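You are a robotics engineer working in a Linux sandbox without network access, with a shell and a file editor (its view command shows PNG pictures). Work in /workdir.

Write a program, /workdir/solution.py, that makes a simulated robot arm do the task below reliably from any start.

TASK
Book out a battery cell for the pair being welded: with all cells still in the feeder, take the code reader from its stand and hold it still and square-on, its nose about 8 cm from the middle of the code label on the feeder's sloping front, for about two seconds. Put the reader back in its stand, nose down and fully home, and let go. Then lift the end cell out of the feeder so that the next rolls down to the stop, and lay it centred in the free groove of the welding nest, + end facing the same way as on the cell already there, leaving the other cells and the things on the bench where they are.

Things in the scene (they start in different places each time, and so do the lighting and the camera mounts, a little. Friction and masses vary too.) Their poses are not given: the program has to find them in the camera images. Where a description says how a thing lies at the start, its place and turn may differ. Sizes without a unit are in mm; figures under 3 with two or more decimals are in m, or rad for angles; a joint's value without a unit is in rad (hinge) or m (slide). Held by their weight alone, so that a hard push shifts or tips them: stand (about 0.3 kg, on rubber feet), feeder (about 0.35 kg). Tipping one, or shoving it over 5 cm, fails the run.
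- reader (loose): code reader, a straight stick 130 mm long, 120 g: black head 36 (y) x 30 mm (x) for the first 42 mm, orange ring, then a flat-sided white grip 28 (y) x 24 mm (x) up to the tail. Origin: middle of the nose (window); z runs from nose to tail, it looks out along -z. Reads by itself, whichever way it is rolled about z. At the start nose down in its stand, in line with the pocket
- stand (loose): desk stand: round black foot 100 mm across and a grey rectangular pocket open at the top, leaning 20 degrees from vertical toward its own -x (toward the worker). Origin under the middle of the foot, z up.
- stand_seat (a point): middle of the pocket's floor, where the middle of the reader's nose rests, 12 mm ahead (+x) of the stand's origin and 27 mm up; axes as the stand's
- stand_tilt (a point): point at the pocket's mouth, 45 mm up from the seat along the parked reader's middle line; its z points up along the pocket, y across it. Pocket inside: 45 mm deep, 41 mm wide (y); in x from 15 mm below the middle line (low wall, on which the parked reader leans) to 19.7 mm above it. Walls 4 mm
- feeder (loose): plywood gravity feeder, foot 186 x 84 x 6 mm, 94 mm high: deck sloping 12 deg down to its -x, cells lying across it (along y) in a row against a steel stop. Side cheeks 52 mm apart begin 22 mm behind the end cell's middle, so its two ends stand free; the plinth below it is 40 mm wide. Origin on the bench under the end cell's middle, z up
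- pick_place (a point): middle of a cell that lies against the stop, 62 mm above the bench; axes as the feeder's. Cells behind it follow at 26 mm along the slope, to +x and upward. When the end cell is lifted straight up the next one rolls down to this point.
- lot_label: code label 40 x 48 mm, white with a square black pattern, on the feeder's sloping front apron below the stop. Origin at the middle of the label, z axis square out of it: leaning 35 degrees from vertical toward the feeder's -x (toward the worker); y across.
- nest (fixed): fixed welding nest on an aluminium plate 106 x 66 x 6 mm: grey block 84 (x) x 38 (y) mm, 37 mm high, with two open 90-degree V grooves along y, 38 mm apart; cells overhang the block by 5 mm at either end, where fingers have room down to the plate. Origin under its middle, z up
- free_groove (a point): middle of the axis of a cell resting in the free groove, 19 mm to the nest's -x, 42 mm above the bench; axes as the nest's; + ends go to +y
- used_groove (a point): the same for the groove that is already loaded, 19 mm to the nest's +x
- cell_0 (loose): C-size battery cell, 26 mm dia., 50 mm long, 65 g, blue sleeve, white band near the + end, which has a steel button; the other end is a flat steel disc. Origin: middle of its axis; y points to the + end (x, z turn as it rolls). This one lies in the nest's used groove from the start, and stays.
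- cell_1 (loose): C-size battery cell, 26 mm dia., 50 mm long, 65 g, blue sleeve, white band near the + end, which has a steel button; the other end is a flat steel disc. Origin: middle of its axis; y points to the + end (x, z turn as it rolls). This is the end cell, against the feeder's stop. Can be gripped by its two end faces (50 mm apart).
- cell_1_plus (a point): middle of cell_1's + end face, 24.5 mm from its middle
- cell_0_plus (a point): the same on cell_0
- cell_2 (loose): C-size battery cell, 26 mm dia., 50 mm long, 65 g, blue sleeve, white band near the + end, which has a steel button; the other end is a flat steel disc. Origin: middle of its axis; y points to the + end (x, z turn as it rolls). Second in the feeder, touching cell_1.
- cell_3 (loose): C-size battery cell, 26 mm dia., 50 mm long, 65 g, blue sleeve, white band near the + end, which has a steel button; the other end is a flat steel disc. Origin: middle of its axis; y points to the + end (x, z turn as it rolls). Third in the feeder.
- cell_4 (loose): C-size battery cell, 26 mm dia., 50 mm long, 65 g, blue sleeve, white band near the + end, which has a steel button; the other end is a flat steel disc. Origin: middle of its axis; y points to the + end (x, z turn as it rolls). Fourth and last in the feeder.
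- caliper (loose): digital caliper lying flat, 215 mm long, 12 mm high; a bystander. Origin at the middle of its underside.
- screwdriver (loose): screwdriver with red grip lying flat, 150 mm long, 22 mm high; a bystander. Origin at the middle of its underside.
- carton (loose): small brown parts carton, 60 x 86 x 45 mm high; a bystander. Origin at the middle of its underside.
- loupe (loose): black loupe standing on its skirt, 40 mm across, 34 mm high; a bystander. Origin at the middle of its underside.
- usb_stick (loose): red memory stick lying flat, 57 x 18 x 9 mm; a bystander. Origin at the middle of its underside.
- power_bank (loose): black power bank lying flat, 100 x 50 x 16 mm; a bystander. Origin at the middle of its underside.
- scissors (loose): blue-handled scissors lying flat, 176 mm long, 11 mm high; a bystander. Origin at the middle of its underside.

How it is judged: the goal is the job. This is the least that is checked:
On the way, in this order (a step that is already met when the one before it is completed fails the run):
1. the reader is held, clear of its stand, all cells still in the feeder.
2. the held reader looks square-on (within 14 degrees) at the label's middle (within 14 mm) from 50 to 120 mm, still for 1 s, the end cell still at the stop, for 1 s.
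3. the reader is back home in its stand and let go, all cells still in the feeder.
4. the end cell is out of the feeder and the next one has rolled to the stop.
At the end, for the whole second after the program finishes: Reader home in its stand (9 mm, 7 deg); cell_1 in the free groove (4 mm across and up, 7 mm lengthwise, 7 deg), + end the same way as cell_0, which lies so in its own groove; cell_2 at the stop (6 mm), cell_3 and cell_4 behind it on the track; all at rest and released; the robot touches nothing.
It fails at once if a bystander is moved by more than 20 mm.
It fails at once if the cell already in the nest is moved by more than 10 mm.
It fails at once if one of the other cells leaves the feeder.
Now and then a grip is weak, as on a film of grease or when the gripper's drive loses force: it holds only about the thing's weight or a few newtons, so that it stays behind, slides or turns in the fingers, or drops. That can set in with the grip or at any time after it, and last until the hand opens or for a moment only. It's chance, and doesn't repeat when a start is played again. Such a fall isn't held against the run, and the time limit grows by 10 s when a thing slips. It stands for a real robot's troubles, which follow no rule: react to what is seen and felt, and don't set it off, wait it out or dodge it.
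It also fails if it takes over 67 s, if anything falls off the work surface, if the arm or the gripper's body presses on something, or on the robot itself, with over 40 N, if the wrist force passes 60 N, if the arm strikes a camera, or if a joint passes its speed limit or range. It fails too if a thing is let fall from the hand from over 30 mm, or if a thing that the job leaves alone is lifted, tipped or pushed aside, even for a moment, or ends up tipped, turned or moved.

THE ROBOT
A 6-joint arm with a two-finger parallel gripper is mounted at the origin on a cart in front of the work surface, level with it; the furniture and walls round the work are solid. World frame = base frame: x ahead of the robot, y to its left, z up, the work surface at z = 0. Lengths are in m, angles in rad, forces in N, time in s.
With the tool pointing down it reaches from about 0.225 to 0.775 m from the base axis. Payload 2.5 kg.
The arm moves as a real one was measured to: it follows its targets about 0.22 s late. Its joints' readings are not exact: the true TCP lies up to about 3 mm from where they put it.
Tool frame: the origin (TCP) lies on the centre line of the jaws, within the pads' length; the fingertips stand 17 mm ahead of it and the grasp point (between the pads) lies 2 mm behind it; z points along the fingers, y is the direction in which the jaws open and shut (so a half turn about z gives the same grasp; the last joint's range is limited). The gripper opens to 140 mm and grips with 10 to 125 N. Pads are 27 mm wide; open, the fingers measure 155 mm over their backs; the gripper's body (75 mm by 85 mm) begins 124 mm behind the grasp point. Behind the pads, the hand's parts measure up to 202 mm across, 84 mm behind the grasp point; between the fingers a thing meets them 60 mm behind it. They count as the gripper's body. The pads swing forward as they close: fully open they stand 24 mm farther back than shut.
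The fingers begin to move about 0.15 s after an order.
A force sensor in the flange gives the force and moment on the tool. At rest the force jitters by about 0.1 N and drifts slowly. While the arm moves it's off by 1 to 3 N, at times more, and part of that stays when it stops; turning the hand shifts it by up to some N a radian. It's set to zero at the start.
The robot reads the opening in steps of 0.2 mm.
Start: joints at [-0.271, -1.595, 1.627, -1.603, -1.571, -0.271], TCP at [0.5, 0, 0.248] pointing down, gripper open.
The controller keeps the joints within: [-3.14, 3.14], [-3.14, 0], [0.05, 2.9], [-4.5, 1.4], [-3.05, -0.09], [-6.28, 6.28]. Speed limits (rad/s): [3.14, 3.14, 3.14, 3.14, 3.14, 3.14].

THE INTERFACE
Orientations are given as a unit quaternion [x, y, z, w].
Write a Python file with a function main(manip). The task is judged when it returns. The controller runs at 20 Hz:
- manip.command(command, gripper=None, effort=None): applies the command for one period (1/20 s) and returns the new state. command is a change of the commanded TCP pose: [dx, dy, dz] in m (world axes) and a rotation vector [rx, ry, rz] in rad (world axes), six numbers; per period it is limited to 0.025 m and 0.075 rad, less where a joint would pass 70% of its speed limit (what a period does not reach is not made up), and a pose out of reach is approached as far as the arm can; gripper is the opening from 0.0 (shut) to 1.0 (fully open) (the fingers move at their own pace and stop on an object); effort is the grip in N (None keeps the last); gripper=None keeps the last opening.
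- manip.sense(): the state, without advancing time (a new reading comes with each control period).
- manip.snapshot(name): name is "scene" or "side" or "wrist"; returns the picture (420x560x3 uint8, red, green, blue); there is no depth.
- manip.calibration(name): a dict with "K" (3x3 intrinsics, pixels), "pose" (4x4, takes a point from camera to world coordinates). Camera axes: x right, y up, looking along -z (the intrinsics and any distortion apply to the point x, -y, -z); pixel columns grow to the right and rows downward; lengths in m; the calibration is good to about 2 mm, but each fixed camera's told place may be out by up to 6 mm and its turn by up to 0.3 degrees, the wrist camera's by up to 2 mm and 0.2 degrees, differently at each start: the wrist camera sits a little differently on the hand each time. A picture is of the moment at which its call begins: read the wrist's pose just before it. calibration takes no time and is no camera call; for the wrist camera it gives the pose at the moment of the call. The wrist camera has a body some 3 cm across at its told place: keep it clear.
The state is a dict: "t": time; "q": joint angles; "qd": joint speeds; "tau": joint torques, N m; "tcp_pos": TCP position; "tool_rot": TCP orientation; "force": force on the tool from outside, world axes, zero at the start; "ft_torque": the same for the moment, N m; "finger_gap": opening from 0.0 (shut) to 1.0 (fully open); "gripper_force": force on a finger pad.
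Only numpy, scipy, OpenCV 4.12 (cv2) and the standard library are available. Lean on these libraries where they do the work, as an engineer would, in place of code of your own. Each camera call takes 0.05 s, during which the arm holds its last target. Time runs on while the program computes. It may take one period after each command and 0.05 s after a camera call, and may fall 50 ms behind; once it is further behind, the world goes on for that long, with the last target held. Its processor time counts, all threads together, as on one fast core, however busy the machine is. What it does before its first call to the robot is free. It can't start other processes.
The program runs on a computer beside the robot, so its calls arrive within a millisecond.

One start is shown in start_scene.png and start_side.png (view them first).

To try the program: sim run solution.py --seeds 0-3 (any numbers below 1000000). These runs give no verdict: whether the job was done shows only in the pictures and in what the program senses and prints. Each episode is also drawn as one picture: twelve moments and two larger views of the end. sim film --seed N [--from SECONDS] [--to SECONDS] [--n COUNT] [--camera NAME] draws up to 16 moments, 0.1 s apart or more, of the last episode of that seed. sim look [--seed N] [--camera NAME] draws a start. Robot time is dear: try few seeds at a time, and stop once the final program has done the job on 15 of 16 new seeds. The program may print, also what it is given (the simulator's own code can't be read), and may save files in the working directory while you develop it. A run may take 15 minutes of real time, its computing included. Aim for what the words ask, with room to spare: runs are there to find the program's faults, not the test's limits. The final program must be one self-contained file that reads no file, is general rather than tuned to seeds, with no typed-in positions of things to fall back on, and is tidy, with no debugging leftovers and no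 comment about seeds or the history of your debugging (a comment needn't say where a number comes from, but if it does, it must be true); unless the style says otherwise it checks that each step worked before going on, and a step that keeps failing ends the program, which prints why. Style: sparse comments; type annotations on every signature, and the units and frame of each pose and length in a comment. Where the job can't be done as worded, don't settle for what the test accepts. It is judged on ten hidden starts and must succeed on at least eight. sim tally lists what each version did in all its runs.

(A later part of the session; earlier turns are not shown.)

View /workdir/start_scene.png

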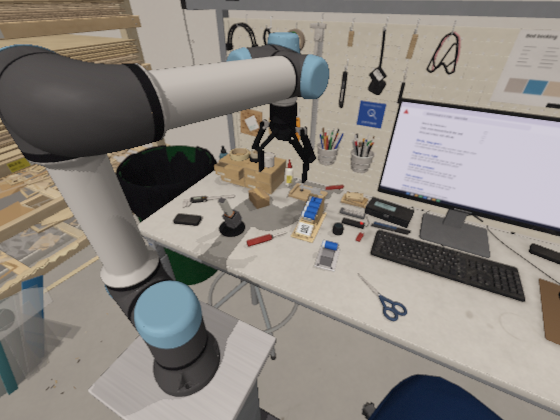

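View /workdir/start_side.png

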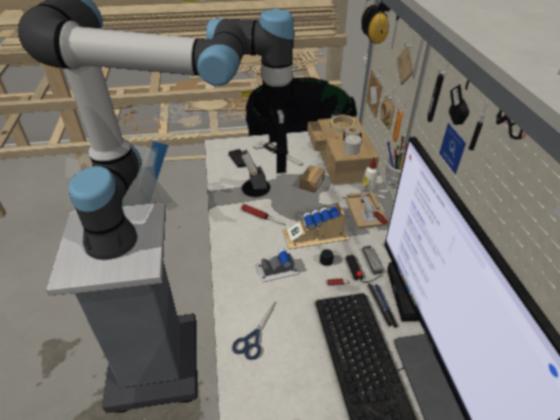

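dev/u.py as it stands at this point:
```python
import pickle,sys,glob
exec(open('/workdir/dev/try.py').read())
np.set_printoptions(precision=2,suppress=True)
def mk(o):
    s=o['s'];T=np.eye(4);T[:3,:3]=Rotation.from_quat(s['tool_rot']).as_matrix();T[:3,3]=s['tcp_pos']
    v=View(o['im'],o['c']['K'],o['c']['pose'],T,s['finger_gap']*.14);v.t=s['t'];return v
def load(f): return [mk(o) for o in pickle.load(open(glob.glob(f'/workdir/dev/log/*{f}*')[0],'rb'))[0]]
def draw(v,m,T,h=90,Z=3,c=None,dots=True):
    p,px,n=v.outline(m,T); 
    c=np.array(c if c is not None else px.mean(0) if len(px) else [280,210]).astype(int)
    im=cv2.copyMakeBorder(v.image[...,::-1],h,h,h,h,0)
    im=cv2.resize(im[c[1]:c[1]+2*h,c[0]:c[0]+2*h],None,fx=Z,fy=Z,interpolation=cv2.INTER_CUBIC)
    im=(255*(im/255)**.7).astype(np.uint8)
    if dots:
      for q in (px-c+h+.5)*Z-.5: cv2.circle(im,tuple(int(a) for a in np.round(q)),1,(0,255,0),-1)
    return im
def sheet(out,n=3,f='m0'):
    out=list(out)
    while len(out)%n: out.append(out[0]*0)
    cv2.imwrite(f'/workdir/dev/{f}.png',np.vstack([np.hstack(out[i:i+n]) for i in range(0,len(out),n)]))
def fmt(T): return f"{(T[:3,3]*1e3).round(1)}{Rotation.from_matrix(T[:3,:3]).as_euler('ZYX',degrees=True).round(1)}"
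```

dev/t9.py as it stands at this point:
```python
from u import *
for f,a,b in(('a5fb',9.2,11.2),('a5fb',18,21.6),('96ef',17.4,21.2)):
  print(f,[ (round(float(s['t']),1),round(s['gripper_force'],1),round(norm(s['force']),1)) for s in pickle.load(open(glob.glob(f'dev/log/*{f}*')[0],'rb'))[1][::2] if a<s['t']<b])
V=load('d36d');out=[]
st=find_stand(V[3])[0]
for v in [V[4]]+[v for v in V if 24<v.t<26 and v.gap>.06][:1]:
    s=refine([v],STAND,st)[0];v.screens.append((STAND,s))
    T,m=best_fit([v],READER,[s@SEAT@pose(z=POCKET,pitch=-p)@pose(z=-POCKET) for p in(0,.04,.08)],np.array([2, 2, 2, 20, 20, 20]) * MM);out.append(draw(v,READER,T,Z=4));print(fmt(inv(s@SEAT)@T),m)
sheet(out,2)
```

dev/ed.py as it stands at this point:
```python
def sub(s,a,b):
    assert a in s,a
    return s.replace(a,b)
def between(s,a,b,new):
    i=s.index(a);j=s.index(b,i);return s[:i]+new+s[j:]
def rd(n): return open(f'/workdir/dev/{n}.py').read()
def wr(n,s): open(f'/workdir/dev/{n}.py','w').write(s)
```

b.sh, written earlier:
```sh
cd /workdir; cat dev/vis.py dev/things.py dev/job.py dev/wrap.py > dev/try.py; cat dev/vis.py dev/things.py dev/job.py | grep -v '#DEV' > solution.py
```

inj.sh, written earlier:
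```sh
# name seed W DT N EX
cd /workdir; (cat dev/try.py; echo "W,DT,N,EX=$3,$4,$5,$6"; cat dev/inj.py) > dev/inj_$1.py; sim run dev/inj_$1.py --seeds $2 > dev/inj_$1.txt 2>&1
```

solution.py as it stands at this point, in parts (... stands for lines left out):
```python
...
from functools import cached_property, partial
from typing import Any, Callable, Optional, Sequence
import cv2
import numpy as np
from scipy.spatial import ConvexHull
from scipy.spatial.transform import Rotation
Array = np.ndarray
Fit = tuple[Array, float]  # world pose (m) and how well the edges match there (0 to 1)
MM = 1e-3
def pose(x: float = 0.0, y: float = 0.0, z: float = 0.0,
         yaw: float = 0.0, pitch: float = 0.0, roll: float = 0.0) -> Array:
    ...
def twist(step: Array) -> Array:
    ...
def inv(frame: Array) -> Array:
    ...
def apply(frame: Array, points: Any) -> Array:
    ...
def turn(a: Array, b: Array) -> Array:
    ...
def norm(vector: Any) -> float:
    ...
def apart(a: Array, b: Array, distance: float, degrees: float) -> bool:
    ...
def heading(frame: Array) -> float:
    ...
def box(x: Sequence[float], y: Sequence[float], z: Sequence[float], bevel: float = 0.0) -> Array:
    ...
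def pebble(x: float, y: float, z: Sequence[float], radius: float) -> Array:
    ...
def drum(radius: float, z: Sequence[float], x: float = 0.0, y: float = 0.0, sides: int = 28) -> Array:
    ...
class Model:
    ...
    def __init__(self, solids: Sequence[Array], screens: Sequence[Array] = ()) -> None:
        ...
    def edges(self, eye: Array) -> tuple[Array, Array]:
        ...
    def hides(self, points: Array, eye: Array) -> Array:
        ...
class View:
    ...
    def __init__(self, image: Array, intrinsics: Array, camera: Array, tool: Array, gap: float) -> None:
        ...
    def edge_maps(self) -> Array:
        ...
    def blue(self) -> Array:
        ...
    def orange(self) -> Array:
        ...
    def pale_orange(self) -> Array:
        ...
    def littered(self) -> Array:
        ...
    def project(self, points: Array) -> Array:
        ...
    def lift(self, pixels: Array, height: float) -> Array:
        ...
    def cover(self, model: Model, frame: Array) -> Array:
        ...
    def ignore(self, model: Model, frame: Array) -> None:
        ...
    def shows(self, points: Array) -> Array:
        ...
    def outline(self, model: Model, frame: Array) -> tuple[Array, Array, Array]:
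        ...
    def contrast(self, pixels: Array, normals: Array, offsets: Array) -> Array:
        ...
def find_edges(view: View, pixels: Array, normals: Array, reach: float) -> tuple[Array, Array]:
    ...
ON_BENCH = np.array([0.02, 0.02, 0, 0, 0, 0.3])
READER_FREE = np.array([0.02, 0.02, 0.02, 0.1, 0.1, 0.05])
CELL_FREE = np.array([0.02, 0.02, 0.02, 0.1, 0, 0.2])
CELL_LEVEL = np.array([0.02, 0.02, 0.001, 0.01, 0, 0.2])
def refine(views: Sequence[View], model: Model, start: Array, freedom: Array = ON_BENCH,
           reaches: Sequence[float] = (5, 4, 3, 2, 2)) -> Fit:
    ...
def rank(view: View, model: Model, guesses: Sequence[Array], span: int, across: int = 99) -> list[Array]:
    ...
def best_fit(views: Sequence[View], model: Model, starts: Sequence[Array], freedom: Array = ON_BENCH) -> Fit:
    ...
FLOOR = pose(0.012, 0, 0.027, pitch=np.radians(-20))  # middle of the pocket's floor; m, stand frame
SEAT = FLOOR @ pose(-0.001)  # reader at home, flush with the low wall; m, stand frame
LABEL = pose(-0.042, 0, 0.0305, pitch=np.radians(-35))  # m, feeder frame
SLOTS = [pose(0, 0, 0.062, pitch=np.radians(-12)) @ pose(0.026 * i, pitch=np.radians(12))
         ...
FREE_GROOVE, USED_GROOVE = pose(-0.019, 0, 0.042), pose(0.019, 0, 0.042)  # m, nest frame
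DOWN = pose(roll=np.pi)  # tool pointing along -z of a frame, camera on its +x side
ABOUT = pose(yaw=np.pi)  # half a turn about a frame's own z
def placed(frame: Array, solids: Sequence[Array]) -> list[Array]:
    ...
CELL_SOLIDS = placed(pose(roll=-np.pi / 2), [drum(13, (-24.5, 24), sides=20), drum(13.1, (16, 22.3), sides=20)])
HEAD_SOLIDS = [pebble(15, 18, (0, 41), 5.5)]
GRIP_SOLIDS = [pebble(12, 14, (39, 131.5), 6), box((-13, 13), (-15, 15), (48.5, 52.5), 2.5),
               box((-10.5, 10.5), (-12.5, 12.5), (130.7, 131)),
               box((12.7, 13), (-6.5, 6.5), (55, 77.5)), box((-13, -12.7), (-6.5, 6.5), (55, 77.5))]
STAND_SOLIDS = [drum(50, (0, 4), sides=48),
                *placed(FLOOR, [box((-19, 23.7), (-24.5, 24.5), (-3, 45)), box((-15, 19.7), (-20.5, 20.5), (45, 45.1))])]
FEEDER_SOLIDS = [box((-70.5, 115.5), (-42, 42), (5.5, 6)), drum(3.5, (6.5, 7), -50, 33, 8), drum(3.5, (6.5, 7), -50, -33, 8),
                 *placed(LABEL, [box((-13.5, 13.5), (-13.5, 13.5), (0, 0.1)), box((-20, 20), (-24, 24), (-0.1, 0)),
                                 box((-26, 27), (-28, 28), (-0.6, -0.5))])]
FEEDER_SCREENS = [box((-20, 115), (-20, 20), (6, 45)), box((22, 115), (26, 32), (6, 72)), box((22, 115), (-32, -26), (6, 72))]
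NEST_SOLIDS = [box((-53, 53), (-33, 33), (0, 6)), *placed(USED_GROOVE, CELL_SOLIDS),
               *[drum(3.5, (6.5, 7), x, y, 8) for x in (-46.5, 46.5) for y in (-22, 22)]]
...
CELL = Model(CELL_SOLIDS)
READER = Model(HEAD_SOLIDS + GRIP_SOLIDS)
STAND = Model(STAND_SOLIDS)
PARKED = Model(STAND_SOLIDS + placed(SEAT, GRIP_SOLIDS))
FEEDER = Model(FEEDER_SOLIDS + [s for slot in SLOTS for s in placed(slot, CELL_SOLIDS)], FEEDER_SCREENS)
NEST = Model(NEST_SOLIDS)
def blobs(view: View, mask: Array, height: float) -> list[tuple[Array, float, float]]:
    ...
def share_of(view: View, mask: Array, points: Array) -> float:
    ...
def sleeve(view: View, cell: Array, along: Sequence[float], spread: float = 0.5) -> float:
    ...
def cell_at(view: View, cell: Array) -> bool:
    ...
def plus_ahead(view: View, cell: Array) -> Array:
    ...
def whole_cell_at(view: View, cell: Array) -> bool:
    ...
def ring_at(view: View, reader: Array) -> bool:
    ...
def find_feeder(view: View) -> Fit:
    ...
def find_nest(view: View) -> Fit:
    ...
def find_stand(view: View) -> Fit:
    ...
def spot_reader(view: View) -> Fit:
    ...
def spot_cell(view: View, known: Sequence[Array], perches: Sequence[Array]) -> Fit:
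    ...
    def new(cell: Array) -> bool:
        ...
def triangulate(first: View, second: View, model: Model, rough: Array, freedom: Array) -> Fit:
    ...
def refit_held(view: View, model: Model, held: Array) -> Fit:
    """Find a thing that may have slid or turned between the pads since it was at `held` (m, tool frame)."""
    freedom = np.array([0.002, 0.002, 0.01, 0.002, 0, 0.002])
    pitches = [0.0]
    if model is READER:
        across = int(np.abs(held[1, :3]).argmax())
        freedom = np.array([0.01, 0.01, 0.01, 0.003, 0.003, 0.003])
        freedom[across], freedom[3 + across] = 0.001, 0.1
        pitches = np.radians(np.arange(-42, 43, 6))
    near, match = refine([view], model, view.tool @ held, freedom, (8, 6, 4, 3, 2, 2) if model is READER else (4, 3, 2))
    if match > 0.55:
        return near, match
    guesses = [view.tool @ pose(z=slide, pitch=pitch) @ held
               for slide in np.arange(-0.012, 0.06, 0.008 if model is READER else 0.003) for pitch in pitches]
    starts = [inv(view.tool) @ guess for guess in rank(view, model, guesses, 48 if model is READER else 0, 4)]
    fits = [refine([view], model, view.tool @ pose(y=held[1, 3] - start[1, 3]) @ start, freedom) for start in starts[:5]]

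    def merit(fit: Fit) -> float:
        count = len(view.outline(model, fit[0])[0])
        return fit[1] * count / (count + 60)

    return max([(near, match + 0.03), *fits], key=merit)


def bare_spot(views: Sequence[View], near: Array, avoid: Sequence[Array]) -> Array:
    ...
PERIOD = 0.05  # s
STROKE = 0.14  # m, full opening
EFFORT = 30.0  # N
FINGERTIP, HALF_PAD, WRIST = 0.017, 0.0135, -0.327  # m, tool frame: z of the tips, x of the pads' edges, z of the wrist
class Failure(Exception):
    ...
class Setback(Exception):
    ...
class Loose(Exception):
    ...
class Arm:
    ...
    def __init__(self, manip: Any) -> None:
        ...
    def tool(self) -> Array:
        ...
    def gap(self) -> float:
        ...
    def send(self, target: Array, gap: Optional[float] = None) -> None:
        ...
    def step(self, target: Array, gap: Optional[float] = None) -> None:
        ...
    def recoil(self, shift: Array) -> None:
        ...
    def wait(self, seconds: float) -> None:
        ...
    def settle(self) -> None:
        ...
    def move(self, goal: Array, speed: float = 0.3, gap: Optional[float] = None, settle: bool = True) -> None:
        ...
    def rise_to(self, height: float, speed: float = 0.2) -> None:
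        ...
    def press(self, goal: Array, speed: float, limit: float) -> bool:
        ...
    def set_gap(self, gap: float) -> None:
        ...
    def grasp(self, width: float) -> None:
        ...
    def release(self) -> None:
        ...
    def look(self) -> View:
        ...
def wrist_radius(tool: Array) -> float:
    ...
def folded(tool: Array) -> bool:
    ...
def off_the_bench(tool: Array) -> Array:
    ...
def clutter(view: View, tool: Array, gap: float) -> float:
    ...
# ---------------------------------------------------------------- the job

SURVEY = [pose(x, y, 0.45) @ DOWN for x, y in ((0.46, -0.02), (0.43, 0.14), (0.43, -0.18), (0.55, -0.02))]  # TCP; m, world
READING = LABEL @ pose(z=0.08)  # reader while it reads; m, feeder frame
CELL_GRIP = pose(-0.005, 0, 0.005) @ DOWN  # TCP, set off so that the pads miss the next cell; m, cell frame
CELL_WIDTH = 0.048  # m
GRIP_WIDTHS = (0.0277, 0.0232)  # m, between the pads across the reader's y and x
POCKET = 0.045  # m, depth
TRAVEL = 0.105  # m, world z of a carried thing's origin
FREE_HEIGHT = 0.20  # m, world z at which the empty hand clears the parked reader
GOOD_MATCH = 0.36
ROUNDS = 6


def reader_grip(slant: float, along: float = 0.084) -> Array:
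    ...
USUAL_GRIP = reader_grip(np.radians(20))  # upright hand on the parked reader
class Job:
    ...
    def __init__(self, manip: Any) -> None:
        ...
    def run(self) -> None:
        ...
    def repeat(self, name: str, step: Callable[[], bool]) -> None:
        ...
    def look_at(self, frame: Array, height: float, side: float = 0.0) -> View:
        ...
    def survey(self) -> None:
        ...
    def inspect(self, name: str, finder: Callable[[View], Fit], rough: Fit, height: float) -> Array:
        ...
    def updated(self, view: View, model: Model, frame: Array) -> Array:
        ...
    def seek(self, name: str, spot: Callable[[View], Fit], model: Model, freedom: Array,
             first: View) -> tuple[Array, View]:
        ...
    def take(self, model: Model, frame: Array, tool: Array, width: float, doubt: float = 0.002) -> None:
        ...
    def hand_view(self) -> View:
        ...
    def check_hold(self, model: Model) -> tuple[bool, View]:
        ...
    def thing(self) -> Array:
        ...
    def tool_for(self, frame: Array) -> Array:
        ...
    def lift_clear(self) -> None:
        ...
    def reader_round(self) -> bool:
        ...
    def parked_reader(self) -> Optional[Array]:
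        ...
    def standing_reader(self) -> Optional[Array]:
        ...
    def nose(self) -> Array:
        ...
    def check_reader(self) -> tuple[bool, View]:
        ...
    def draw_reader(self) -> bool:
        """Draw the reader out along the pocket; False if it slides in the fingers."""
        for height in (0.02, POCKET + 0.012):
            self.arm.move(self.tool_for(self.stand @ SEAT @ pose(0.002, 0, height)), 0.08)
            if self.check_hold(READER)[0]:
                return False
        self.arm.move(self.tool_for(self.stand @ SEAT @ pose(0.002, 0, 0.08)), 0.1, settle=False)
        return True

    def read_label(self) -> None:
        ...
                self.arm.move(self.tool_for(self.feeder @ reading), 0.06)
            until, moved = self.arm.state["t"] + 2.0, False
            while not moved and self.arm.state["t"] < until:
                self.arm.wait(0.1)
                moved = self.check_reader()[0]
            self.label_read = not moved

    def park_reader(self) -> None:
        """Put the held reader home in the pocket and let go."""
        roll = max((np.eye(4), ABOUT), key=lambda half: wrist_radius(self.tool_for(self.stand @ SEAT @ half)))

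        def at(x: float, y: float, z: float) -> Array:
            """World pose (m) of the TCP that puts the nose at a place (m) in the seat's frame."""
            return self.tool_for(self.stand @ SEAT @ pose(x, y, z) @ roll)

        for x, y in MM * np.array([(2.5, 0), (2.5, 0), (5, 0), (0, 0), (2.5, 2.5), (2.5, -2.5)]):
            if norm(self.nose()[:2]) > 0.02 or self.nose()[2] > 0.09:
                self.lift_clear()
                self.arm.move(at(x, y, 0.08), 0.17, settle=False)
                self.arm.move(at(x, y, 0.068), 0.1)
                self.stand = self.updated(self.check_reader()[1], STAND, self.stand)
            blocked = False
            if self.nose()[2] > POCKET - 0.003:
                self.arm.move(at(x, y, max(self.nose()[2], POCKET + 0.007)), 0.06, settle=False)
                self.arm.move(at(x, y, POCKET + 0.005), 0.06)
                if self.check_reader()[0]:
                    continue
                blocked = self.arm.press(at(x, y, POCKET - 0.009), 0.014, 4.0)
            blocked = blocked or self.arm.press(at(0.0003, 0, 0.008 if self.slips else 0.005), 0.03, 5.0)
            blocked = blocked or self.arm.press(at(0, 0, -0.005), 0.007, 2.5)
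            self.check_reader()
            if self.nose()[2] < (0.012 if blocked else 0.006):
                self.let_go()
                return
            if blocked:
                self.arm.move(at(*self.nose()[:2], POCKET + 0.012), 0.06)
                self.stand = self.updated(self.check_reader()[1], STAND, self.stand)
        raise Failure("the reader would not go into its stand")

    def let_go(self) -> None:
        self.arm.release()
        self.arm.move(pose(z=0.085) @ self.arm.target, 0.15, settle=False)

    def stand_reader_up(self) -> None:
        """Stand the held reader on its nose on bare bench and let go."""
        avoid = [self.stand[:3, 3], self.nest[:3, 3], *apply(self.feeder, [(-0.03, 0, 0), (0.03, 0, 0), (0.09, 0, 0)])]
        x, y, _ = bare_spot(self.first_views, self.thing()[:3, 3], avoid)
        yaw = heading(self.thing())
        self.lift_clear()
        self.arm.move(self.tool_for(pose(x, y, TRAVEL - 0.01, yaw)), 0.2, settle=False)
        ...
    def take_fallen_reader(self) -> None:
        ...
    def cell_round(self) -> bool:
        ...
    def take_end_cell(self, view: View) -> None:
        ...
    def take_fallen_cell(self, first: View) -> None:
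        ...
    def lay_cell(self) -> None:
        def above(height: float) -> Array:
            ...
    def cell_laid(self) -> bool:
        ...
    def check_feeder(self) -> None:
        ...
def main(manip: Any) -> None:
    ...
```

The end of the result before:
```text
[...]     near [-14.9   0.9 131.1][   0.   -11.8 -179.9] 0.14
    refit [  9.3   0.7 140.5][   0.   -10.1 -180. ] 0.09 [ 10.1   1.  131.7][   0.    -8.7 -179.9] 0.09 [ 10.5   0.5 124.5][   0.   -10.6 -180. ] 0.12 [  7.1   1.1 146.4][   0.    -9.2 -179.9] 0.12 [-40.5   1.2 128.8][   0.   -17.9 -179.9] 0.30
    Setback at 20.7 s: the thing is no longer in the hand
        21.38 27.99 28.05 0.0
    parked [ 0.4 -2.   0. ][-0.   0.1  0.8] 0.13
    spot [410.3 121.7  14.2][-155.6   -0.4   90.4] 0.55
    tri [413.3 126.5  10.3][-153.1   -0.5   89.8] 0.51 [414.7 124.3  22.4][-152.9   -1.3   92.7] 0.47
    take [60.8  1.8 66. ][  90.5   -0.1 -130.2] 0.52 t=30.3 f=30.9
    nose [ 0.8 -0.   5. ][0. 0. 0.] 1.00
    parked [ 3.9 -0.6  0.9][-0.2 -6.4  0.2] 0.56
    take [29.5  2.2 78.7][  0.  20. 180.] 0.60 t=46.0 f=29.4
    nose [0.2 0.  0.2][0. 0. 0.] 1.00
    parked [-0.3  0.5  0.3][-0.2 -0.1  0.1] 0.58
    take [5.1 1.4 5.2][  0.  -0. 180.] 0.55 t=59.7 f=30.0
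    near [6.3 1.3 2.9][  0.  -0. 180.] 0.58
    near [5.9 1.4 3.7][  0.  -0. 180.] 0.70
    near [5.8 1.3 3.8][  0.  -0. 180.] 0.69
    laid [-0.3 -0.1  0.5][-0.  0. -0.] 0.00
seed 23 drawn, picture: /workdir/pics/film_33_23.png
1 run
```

```bash
cd /workdir; cat > dev/t9.py <<'E'
from u import *
out=[]
V=load('2071');H=pose(.1007,.0031,.0605,*np.radians([-179.3,-59.6,-179.9]))
for v in [v for v in V if 25<v.t<33][:3]: print(v.t,v.gap);out.append(draw(v,READER,v.tool@H,h=135,Z=2))
for s in pickle.load(open(glob.glob('dev/log/*2071*')[0],'rb'))[1]:
    if 28<s['t']<32 and norm(s['force'])>5: print(round(s['t'],2),s['tcp_pos']*1e3,s['force'],s['ft_torque'])
V=load('f14f');H=pose(.005,.0013,.05,0,0,np.pi)
for v in [v for v in V if 31<v.t<40][:3]: print(v.t,v.gap);out.append(draw(v,CELL,v.tool@H,h=135,Z=2))
sheet(out)
E
python3 dev/t9.py
```

View /workdir/dev/m0.png

View /workdir/pics/film_35_20.png

```text
25.2083 0.02697
28.0583 0.02697
29.1667 0.02697
29.62 [419.63 295.37 183.  ] [-0.81 -0.15  8.01] [-0.16  0.47  0.01]
29.67 [419.62 295.37 182.83] [-1.55 -0.34 14.32] [-0.58  1.81  0.02]
29.72 [419.58 295.37 182.79] [-1.62 -0.44 15.39] [-0.64  2.01  0.03]
29.77 [419.58 295.37 182.92] [-1.17 -0.27 11.32] [-0.38  1.1   0.03]
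29.82 [419.59 295.37 183.03] [-0.39 -0.19  7.98] [-0.16  0.38  0.02]
29.87 [419.58 295.37 183.1 ] [-0.09 -0.25  5.57] [ 0.01 -0.18  0.01]
31.82 [420.96 295.06 183.41] [-0.5  -0.22  5.35] [-0.01 -0.04  0.01]
31.87 [420.95 295.06 183.16] [-1.17 -0.9  11.61] [-0.44  1.27  0.02]
31.92 [420.93 295.06 183.09] [-1.3  -0.83 12.65] [-0.52  1.5   0.03]
31.97 [420.93 295.06 183.21] [-0.74 -0.46  9.13] [-0.29  0.75  0.03]
31.525 0.04495
33.525 0.0434
39.225 0.090055
```

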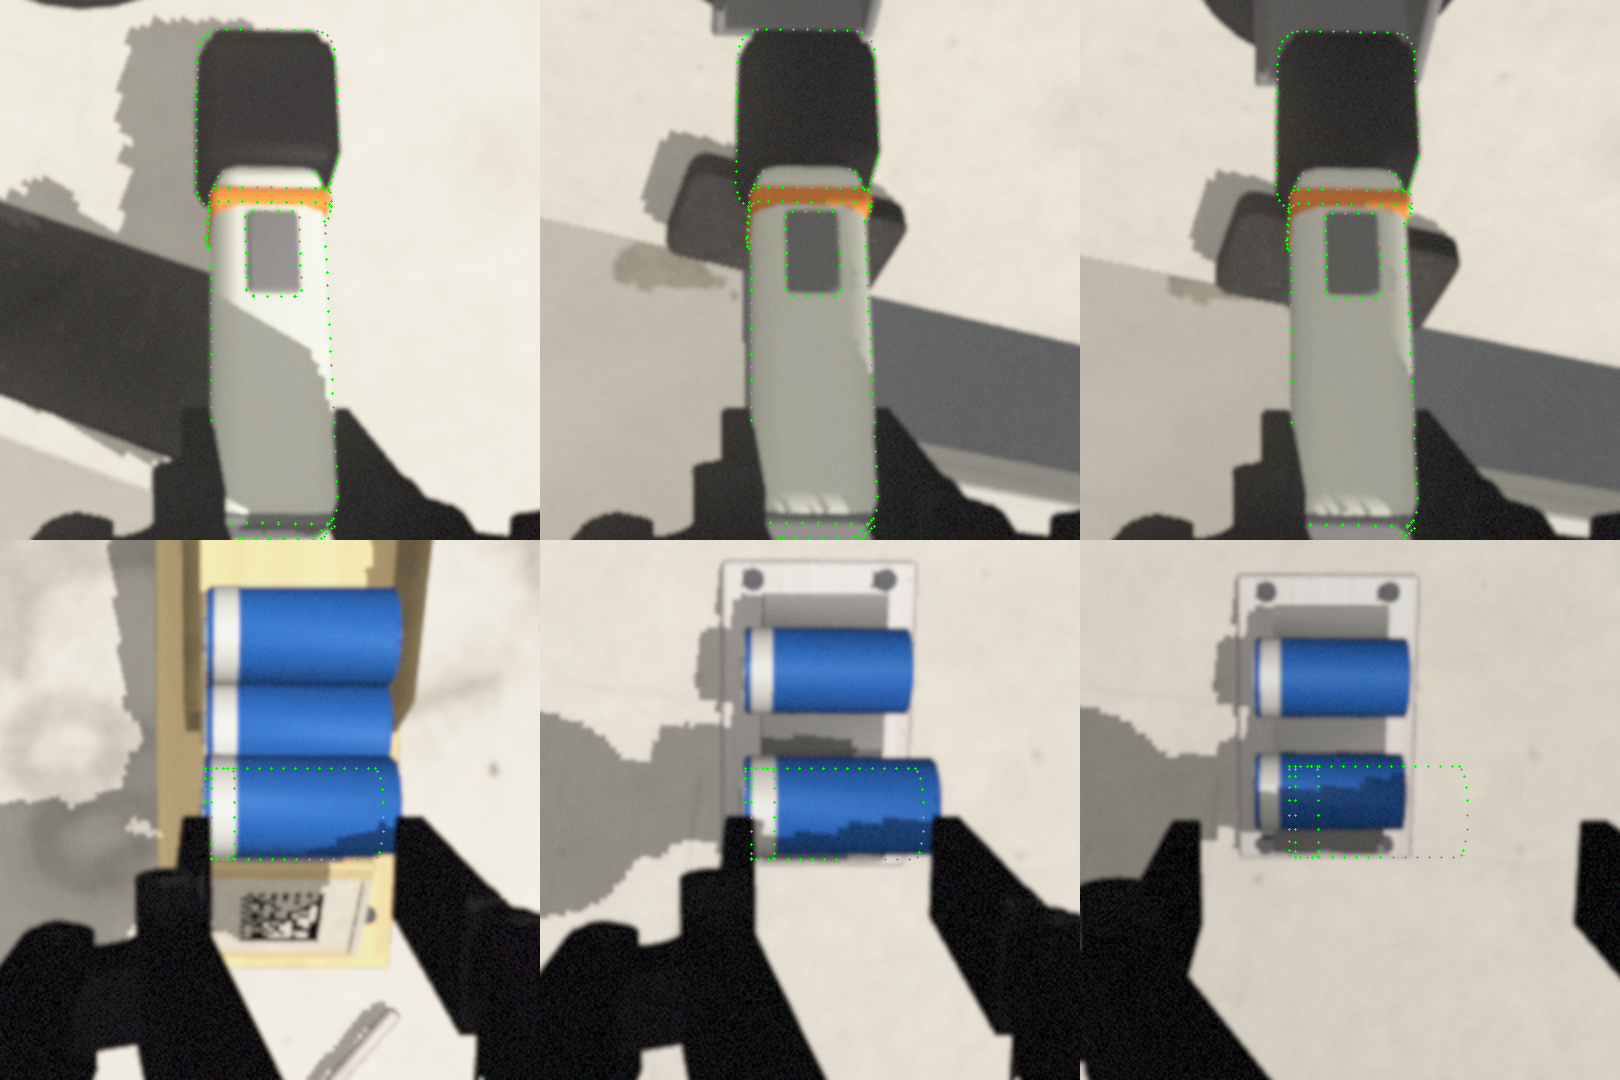

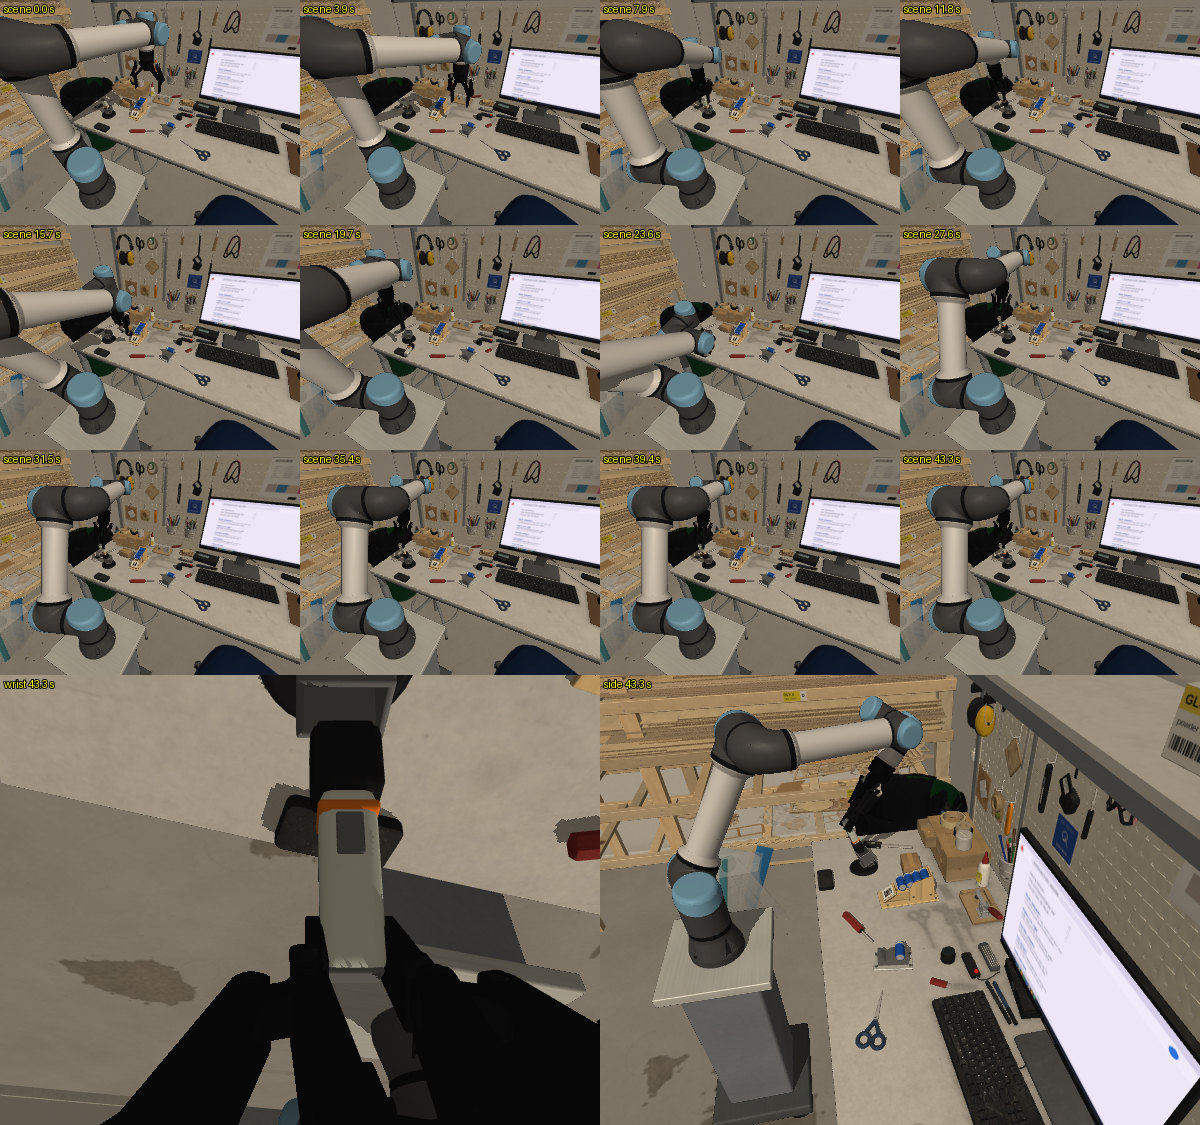

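```bash
cd /workdir/dev; python3 - <<'E'
from ed import *
t=rd('things')
t=between(t,'    freedom = np.array([0.002, 0.002, 0.01','    def merit','''    across = int(np.abs(held[1, :3]).argmax())
    freedom = np.array([0.01, 0.01, 0.01, 0.003, 0.003, 0.003])
    freedom[across] = 0.001
    if model is READER:
        freedom[3 + across] = 0.1
        slides, pitches, span = np.arange(-0.012, 0.06, 0.008), np.radians(np.arange(-42, 43, 6)), 48
    else:
        slides, pitches, span = np.arange(-0.012, 0.028 - held[2, 3], 0.004), [0.0], 20
    near, match = refine([view], model, view.tool @ held, freedom, (8, 6, 4, 3, 2, 2) if model is READER else (4, 3, 2))
    show('near',(inv(view.tool)@near,match))#DEV
    if match > 0.55:
        return near, match
    guesses = [view.tool @ pose(z=slide, pitch=pitch) @ held for slide in slides for pitch in pitches]
    starts = [inv(view.tool) @ guess for guess in rank(view, model, guesses, span, 4)]
    fits = [refine([view], model, view.tool @ pose(y=held[1, 3] - start[1, 3]) @ start, freedom) for start in starts[:5]]

''')
wr('things',t)
j=rd('job')
j=between(j,'    def park_reader','    def let_go','''    def park_reader(self) -> None:
        """Put the held reader home in the pocket and let go."""
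        roll = max((np.eye(4), ABOUT), key=lambda half: wrist_radius(self.tool_for(self.stand @ SEAT @ half)))
        # The camera judges depth worst, so a miss is sought along its line of sight first (seat frame).
        sight = (roll @ inv(self.held))[:2, 2]
        sight = sight / norm(sight) if norm(sight) > 0.3 else np.array([-1.0, 0.0])
        aside = np.array([-sight[1], sight[0]])
        misses = [MM * (a * sight + b * aside) for a, b in ((0, 0), (-4, 0), (4, 0), (-8, 0), (8, 0), (0, 3), (0, -3))]

        def at(x: float, z: float) -> Array:
            """World pose (m) of the TCP that puts the nose at a place (m) in the seat's frame."""
            return self.tool_for(self.stand @ SEAT @ pose(x + misses[0][0], misses[0][1], z) @ roll)

        while misses:
            if norm(self.nose()[:2]) > 0.02 or self.nose()[2] > 0.09:
                self.lift_clear()
                self.arm.move(at(CENTRED, 0.08), 0.17, settle=False)
                self.arm.move(at(CENTRED, 0.068), 0.1)
                self.stand = self.updated(self.check_reader()[1], STAND, self.stand)
            blocked = False
            if self.nose()[2] > POCKET - 0.003:
                self.arm.move(at(CENTRED, max(self.nose()[2], POCKET + 0.008)), 0.06, settle=False)
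                self.arm.move(at(CENTRED, POCKET + 0.006), 0.06)
                if self.check_reader()[0]:
                    continue
                blocked = self.arm.press(at(CENTRED, POCKET - 0.009), 0.014, 4.0)
            blocked = blocked or self.arm.press(at(0.0003, 0.008 if self.slips else 0.005), 0.03, 5.0)
            blocked = blocked or self.arm.press(at(0, -0.005), 0.007, 2.5)
            self.check_reader()
            show('nose',(pose(*self.nose()),blocked))#DEV
            if self.nose()[2] < (0.012 if blocked else 0.006):
                self.let_go()
                return
            self.arm.move(at(CENTRED, POCKET + 0.01), 0.06)
            misses.pop(0)
        raise Failure("the reader would not go into its stand")

''')
j=sub(j,'POCKET = 0.045  # m, depth','POCKET = 0.045  # m, depth\nCENTRED = 0.0023  # m, seat x that leaves the head equal room on both sides')
j=j.replace('pose(0.002, 0, height)','pose(CENTRED, 0, height)').replace('pose(0.002, 0, 0.08)','pose(CENTRED, 0, 0.08)')
wr('job',j)
E
sh b.sh; cd ..; cat > dev/t9.py <<'E'
from u import *
H=pose(.0047,.0013,.0051,0,0,np.pi)
for f in('f14f','c59d','b97e','8a98','a92c'):
  for v in load(f):
    if .04<v.gap<.05:
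        T,m=refit_held(v,CELL,H);o,n=(v.project(apply(p,CELL.corners)) for p in(v.tool@H,T));print('=>',f,round(v.t,1),fmt(inv(v.tool)@T),round(m,2),np.linalg.norm(n-o,axis=1).mean().round(1))
E
python3 dev/t9.py | grep '=>'
```

```text
=> f14f 29.8 [4.9 1.3 4.5][  0.  -0. 180.] 0.58 0.2
=> f14f 30.4 [6.1 1.2 2.7][  0.   0. 180.] 0.65 1.6
=> f14f 31.5 [14.4  1.1 18. ][  0.   0. 180.] 0.61 26.0
=> f14f 33.5 [12.2  1.1 25.7][  -0.    0. -180.] 0.56 25.4
=> c59d 28.9 [4.9 0.8 4.9][ -0.  -0. 180.] 0.55 1.0
=> c59d 29.5 [6.2 0.7 2.8][  0.   0. 180.] 0.58 1.9
=> c59d 30.6 [5.8 0.8 3.4][  0.   0. 180.] 0.57 1.6
=> c59d 32.5 [5.2 0.8 4.5][ -0.  -0. 180.] 0.61 1.2
=> b97e 29.8 [5.2 0.9 3.6][  0.  -0. 180.] 0.56 0.7
=> b97e 30.5 [6.1 0.7 2.1][  0.   0. 180.] 0.6 1.5
=> b97e 31.6 [5.8 0.8 2.7][  0.   0. 180.] 0.62 1.3
=> b97e 33.7 [5.2 0.8 3.9][  0.  -0. 180.] 0.66 0.9
=> 8a98 27.8 [5.1 0.2 5.1][  0.  -0. 180.] 0.57 2.5
=> 8a98 28.5 [5.7 0.1 4.3][ -0.   0. 180.] 0.63 2.9
=> 8a98 29.6 [5.1 0.1 5.4][ -0.  -0. 180.] 0.67 2.7
=> 8a98 31.6 [5.  0.1 5.6][ -0.  -0. 180.] 0.71 2.7
=> a92c 27.9 [5.4 1.3 5. ][  0.  -0. 180.] 0.57 1.3
=> a92c 28.6 [6.2 1.2 3.8][  0.   0. 180.] 0.66 2.4
=> a92c 29.7 [5.6 1.2 5. ][  0.  -0. 180.] 0.67 1.7
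=> a92c 31.6 [5.4 1.3 5.6][  0.  -0. 180.] 0.69 1.6
```

```bash
cd /workdir; sh dev/inj.sh A 20 27.5 7.0 8 6 & sh dev/inj.sh E 21 47.6 1.4 12 6 & wait; grep -v -E "survey|updated" -h dev/inj_[AE].txt
```

```bash
cd /workdir; wc solution.py; awk 'length>120{print FILENAME": "FNR": "length}' solution.py; sed -n '1,400p' solution.py
```

```bash
cd /workdir; sed -n '400,800p' solution.py
```

```bash
cd /workdir; sed -n '800,1100p' solution.py
```

```text
seed 20: ran (62.07 s, 2.17 s of it while the program computed)
  peaks (forces smoothed over 0.04 s; joint_speed as a share of its limit): {'wrist_N': 14.62, 'joint_speed': 0.54}
  printed:
    dev/log/22092_ecfd.pkl
    nest [ 481.5 -152.8   -0. ][-8.4  0.   0. ] 0.39
    feeder [557.2 115.1   0. ][1.3 0.  0. ] 0.52
    stand [462.  305.1  -0. ][17.2  0.   0. ] 0.58
    parked [-0.2 -0.5  0.1][ 0.1  0.2 -0.3] 0.53
    take [29.   1.5 78.9][   0.    19.9 -179.9] 0.58 t=9.5 f=29.6
    near [23.9  1.4 79.6][  -0.    17.1 -179.9] 0.62
    The thing moved in the fingers by 13.1 s.
    read [-0.2  0.  80. ][-0.  0.  0.] 0.00 t=15.9
    INJECT 16.2917
    Setback at 16.9 s: the thing slipped out of the hand
    parked [ 3.2 -0.5  1.2][-0.  -7.1  0.2] 0.09
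    spot [423.3 108.8  17.5][-138.1   89.3   48.3] 0.51
    tri [416.9 110.8  18. ][  50.3   88.4 -124.1] 0.50 [417.9 111.4  19.8][ -6.9  84.5 177.3] 0.47
    Setback at 25.6 s: poor grip: 5 N on 28 mm, where 28 mm were expected
    parked [ 3.2 -0.4  1.3][-0.  -7.1  0.1] 0.08
    spot [418.5 108.9  16.1][-108.8   89.3   77.1] 0.55
    tri [417.1 111.7  18.1][  40.7   88.2 -134.4] 0.49 [418.  112.2  19.6][ -5.6  84.3 178. ] 0.48
    take [82.7  2.  41. ][-179.7  -74.6  179.6] 0.49 t=34.8 f=29.9
    nose [ 0.5 -0.   2.2][0. 0. 0.] 1.00
    parked [1.5 0.2 0.6][ 0.1 -3.  -0.4] 0.56
    take [4.9 1.2 5.1][  0.  -0. 180.] 0.52 t=50.3 f=30.0
    near [5.4 1.1 3.9][  0.  -0. 180.] 0.62
    near [5.2 1.1 4.4][  0.  -0. 180.] 0.63
    near [5.1 1.1 4.5][  0.  -0. 180.] 0.67
    laid [-0.3 -0.1  0.2][-0.  0. -0.] 0.00
    final [-0.8  0.5  0.1][-0.2 -0.  -0. ] 0.63
    Done: label read, reader home, cell in the nest, next cell at the stop.
seed 20 drawn, picture: /workdir/pics/film_37_20.png
1 run
seed 21: stopped at 67.00 s: out of time (67.0 s, 2.07 s of it while the program computed)
  peaks (forces smoothed over 0.04 s; joint_speed as a share of its limit): {'wrist_N': 13.96, 'joint_speed': 0.45}
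  printed:
    dev/log/22092_4a19.pkl
    nest [ 491.8 -183.9   -0. ][7.7 0.  0. ] 0.48
    feeder [590.4 -45.9   0. ][-11.1   0.    0. ] 0.56
    stand [485.3 199.8  -0. ][-10.4   0.    0. ] 0.66
    parked [-0.4 -0.   0.2][ 0.   0.2 -0. ] 0.59
    take [28.8  1.7 78.8][   0.   20. -180.] 0.57 t=9.5 f=29.6
    read [-1.3  0.1 80.7][-0.2  0.  -0.1] 0.00 t=15.3
    nose [0.1 0.  0.3][0. 0. 0.] 1.00
    parked [-0.2  0.   0.5][ 0.  -0.5  0. ] 0.60
    take [4.7 1.3 5.1][  0.  -0. 180.] 0.57 t=29.4 f=30.0
    near [6.1 1.2 2.7][  0.  -0. 180.] 0.64
    INJECT 30.5667
    near [4.2 0.3 7.5][ -0.  -0. 180.] 0.29
    refit [12.9  0.3 26.6][  0.  -0. 180.] 0.62 [12.9  0.3 26.3][  0.  -0. 180.] 0.62 [14.6  0.3 17.3][  0.  -0. 180.] 0.59 [14.7  0.3 16.7][  0.  -0. 180.] 0.59 [12.3  0.3  7.8][ -0.  -0. 180.] 0.40
    The thing moved in the fingers by 31.2 s.
    Setback at 31.5 s: the thing slipped out of the hand
    spot [624.1 -52.9  87.6][-10.   -0.    1.1] 0.51
    tri [0. 0. 0.][0. 0. 0.] 0.00 [15.8  0.4 10. ][0. 0. 0.] 0.00
    spot [598.2 -57.5  80.7][-11.    0.    0.2] 0.58
    tri [622.8 -53.1  77.5][-9.3 -0.1  3.9] 0.48 [622.3 -52.2  70.2][-9.8 -0.   4. ] 0.37
    tri [0. 0. 0.][0. 0. 0.] 0.00 [15.8  0.4 10. ][0. 0. 0.] 0.00
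    spot [598.3 -57.   85.6][-10.2  -0.    2.5] 0.55
    tri [622.8 -53.1  78. ][-8.8 -0.1  3.7] 0.47 [622.6 -52.3  71.2][-9.  -0.1  3.5] 0.37
    tri [625.3 -51.7  90.6][-11.1  -0.   -5.4] 0.45 [625.  -52.1  89.9][-10.7   0.   -8.7] 0.39
    Setback at 52.0 s: poor grip: 27 N on 18 mm, where 48 mm were expected
    spot [623.6 -72.3  86.8][-12.5   0.   -0.6] 0.46
    tri [622.2 -73.5  79.8][-7.7 -0.   1.5] 0.49 [622.9 -73.7  83.1][-7.  -0.1  4.7] 0.41
    Setback at 60.3 s: poor grip: 29 N on 58 mm, where 48 mm were expected
    spot [624.8 -72.4  88. ][-11.9  -0.   -0.1] 0.43
    tri [597.7 -74.9  93.5][-7.2  0.1  2.1] 0.59 [597.6 -74.3  88. ][-7.1  0.1  0.6] 0.57
seed 21 drawn, picture: /workdir/pics/film_36_21.png
1 run
```

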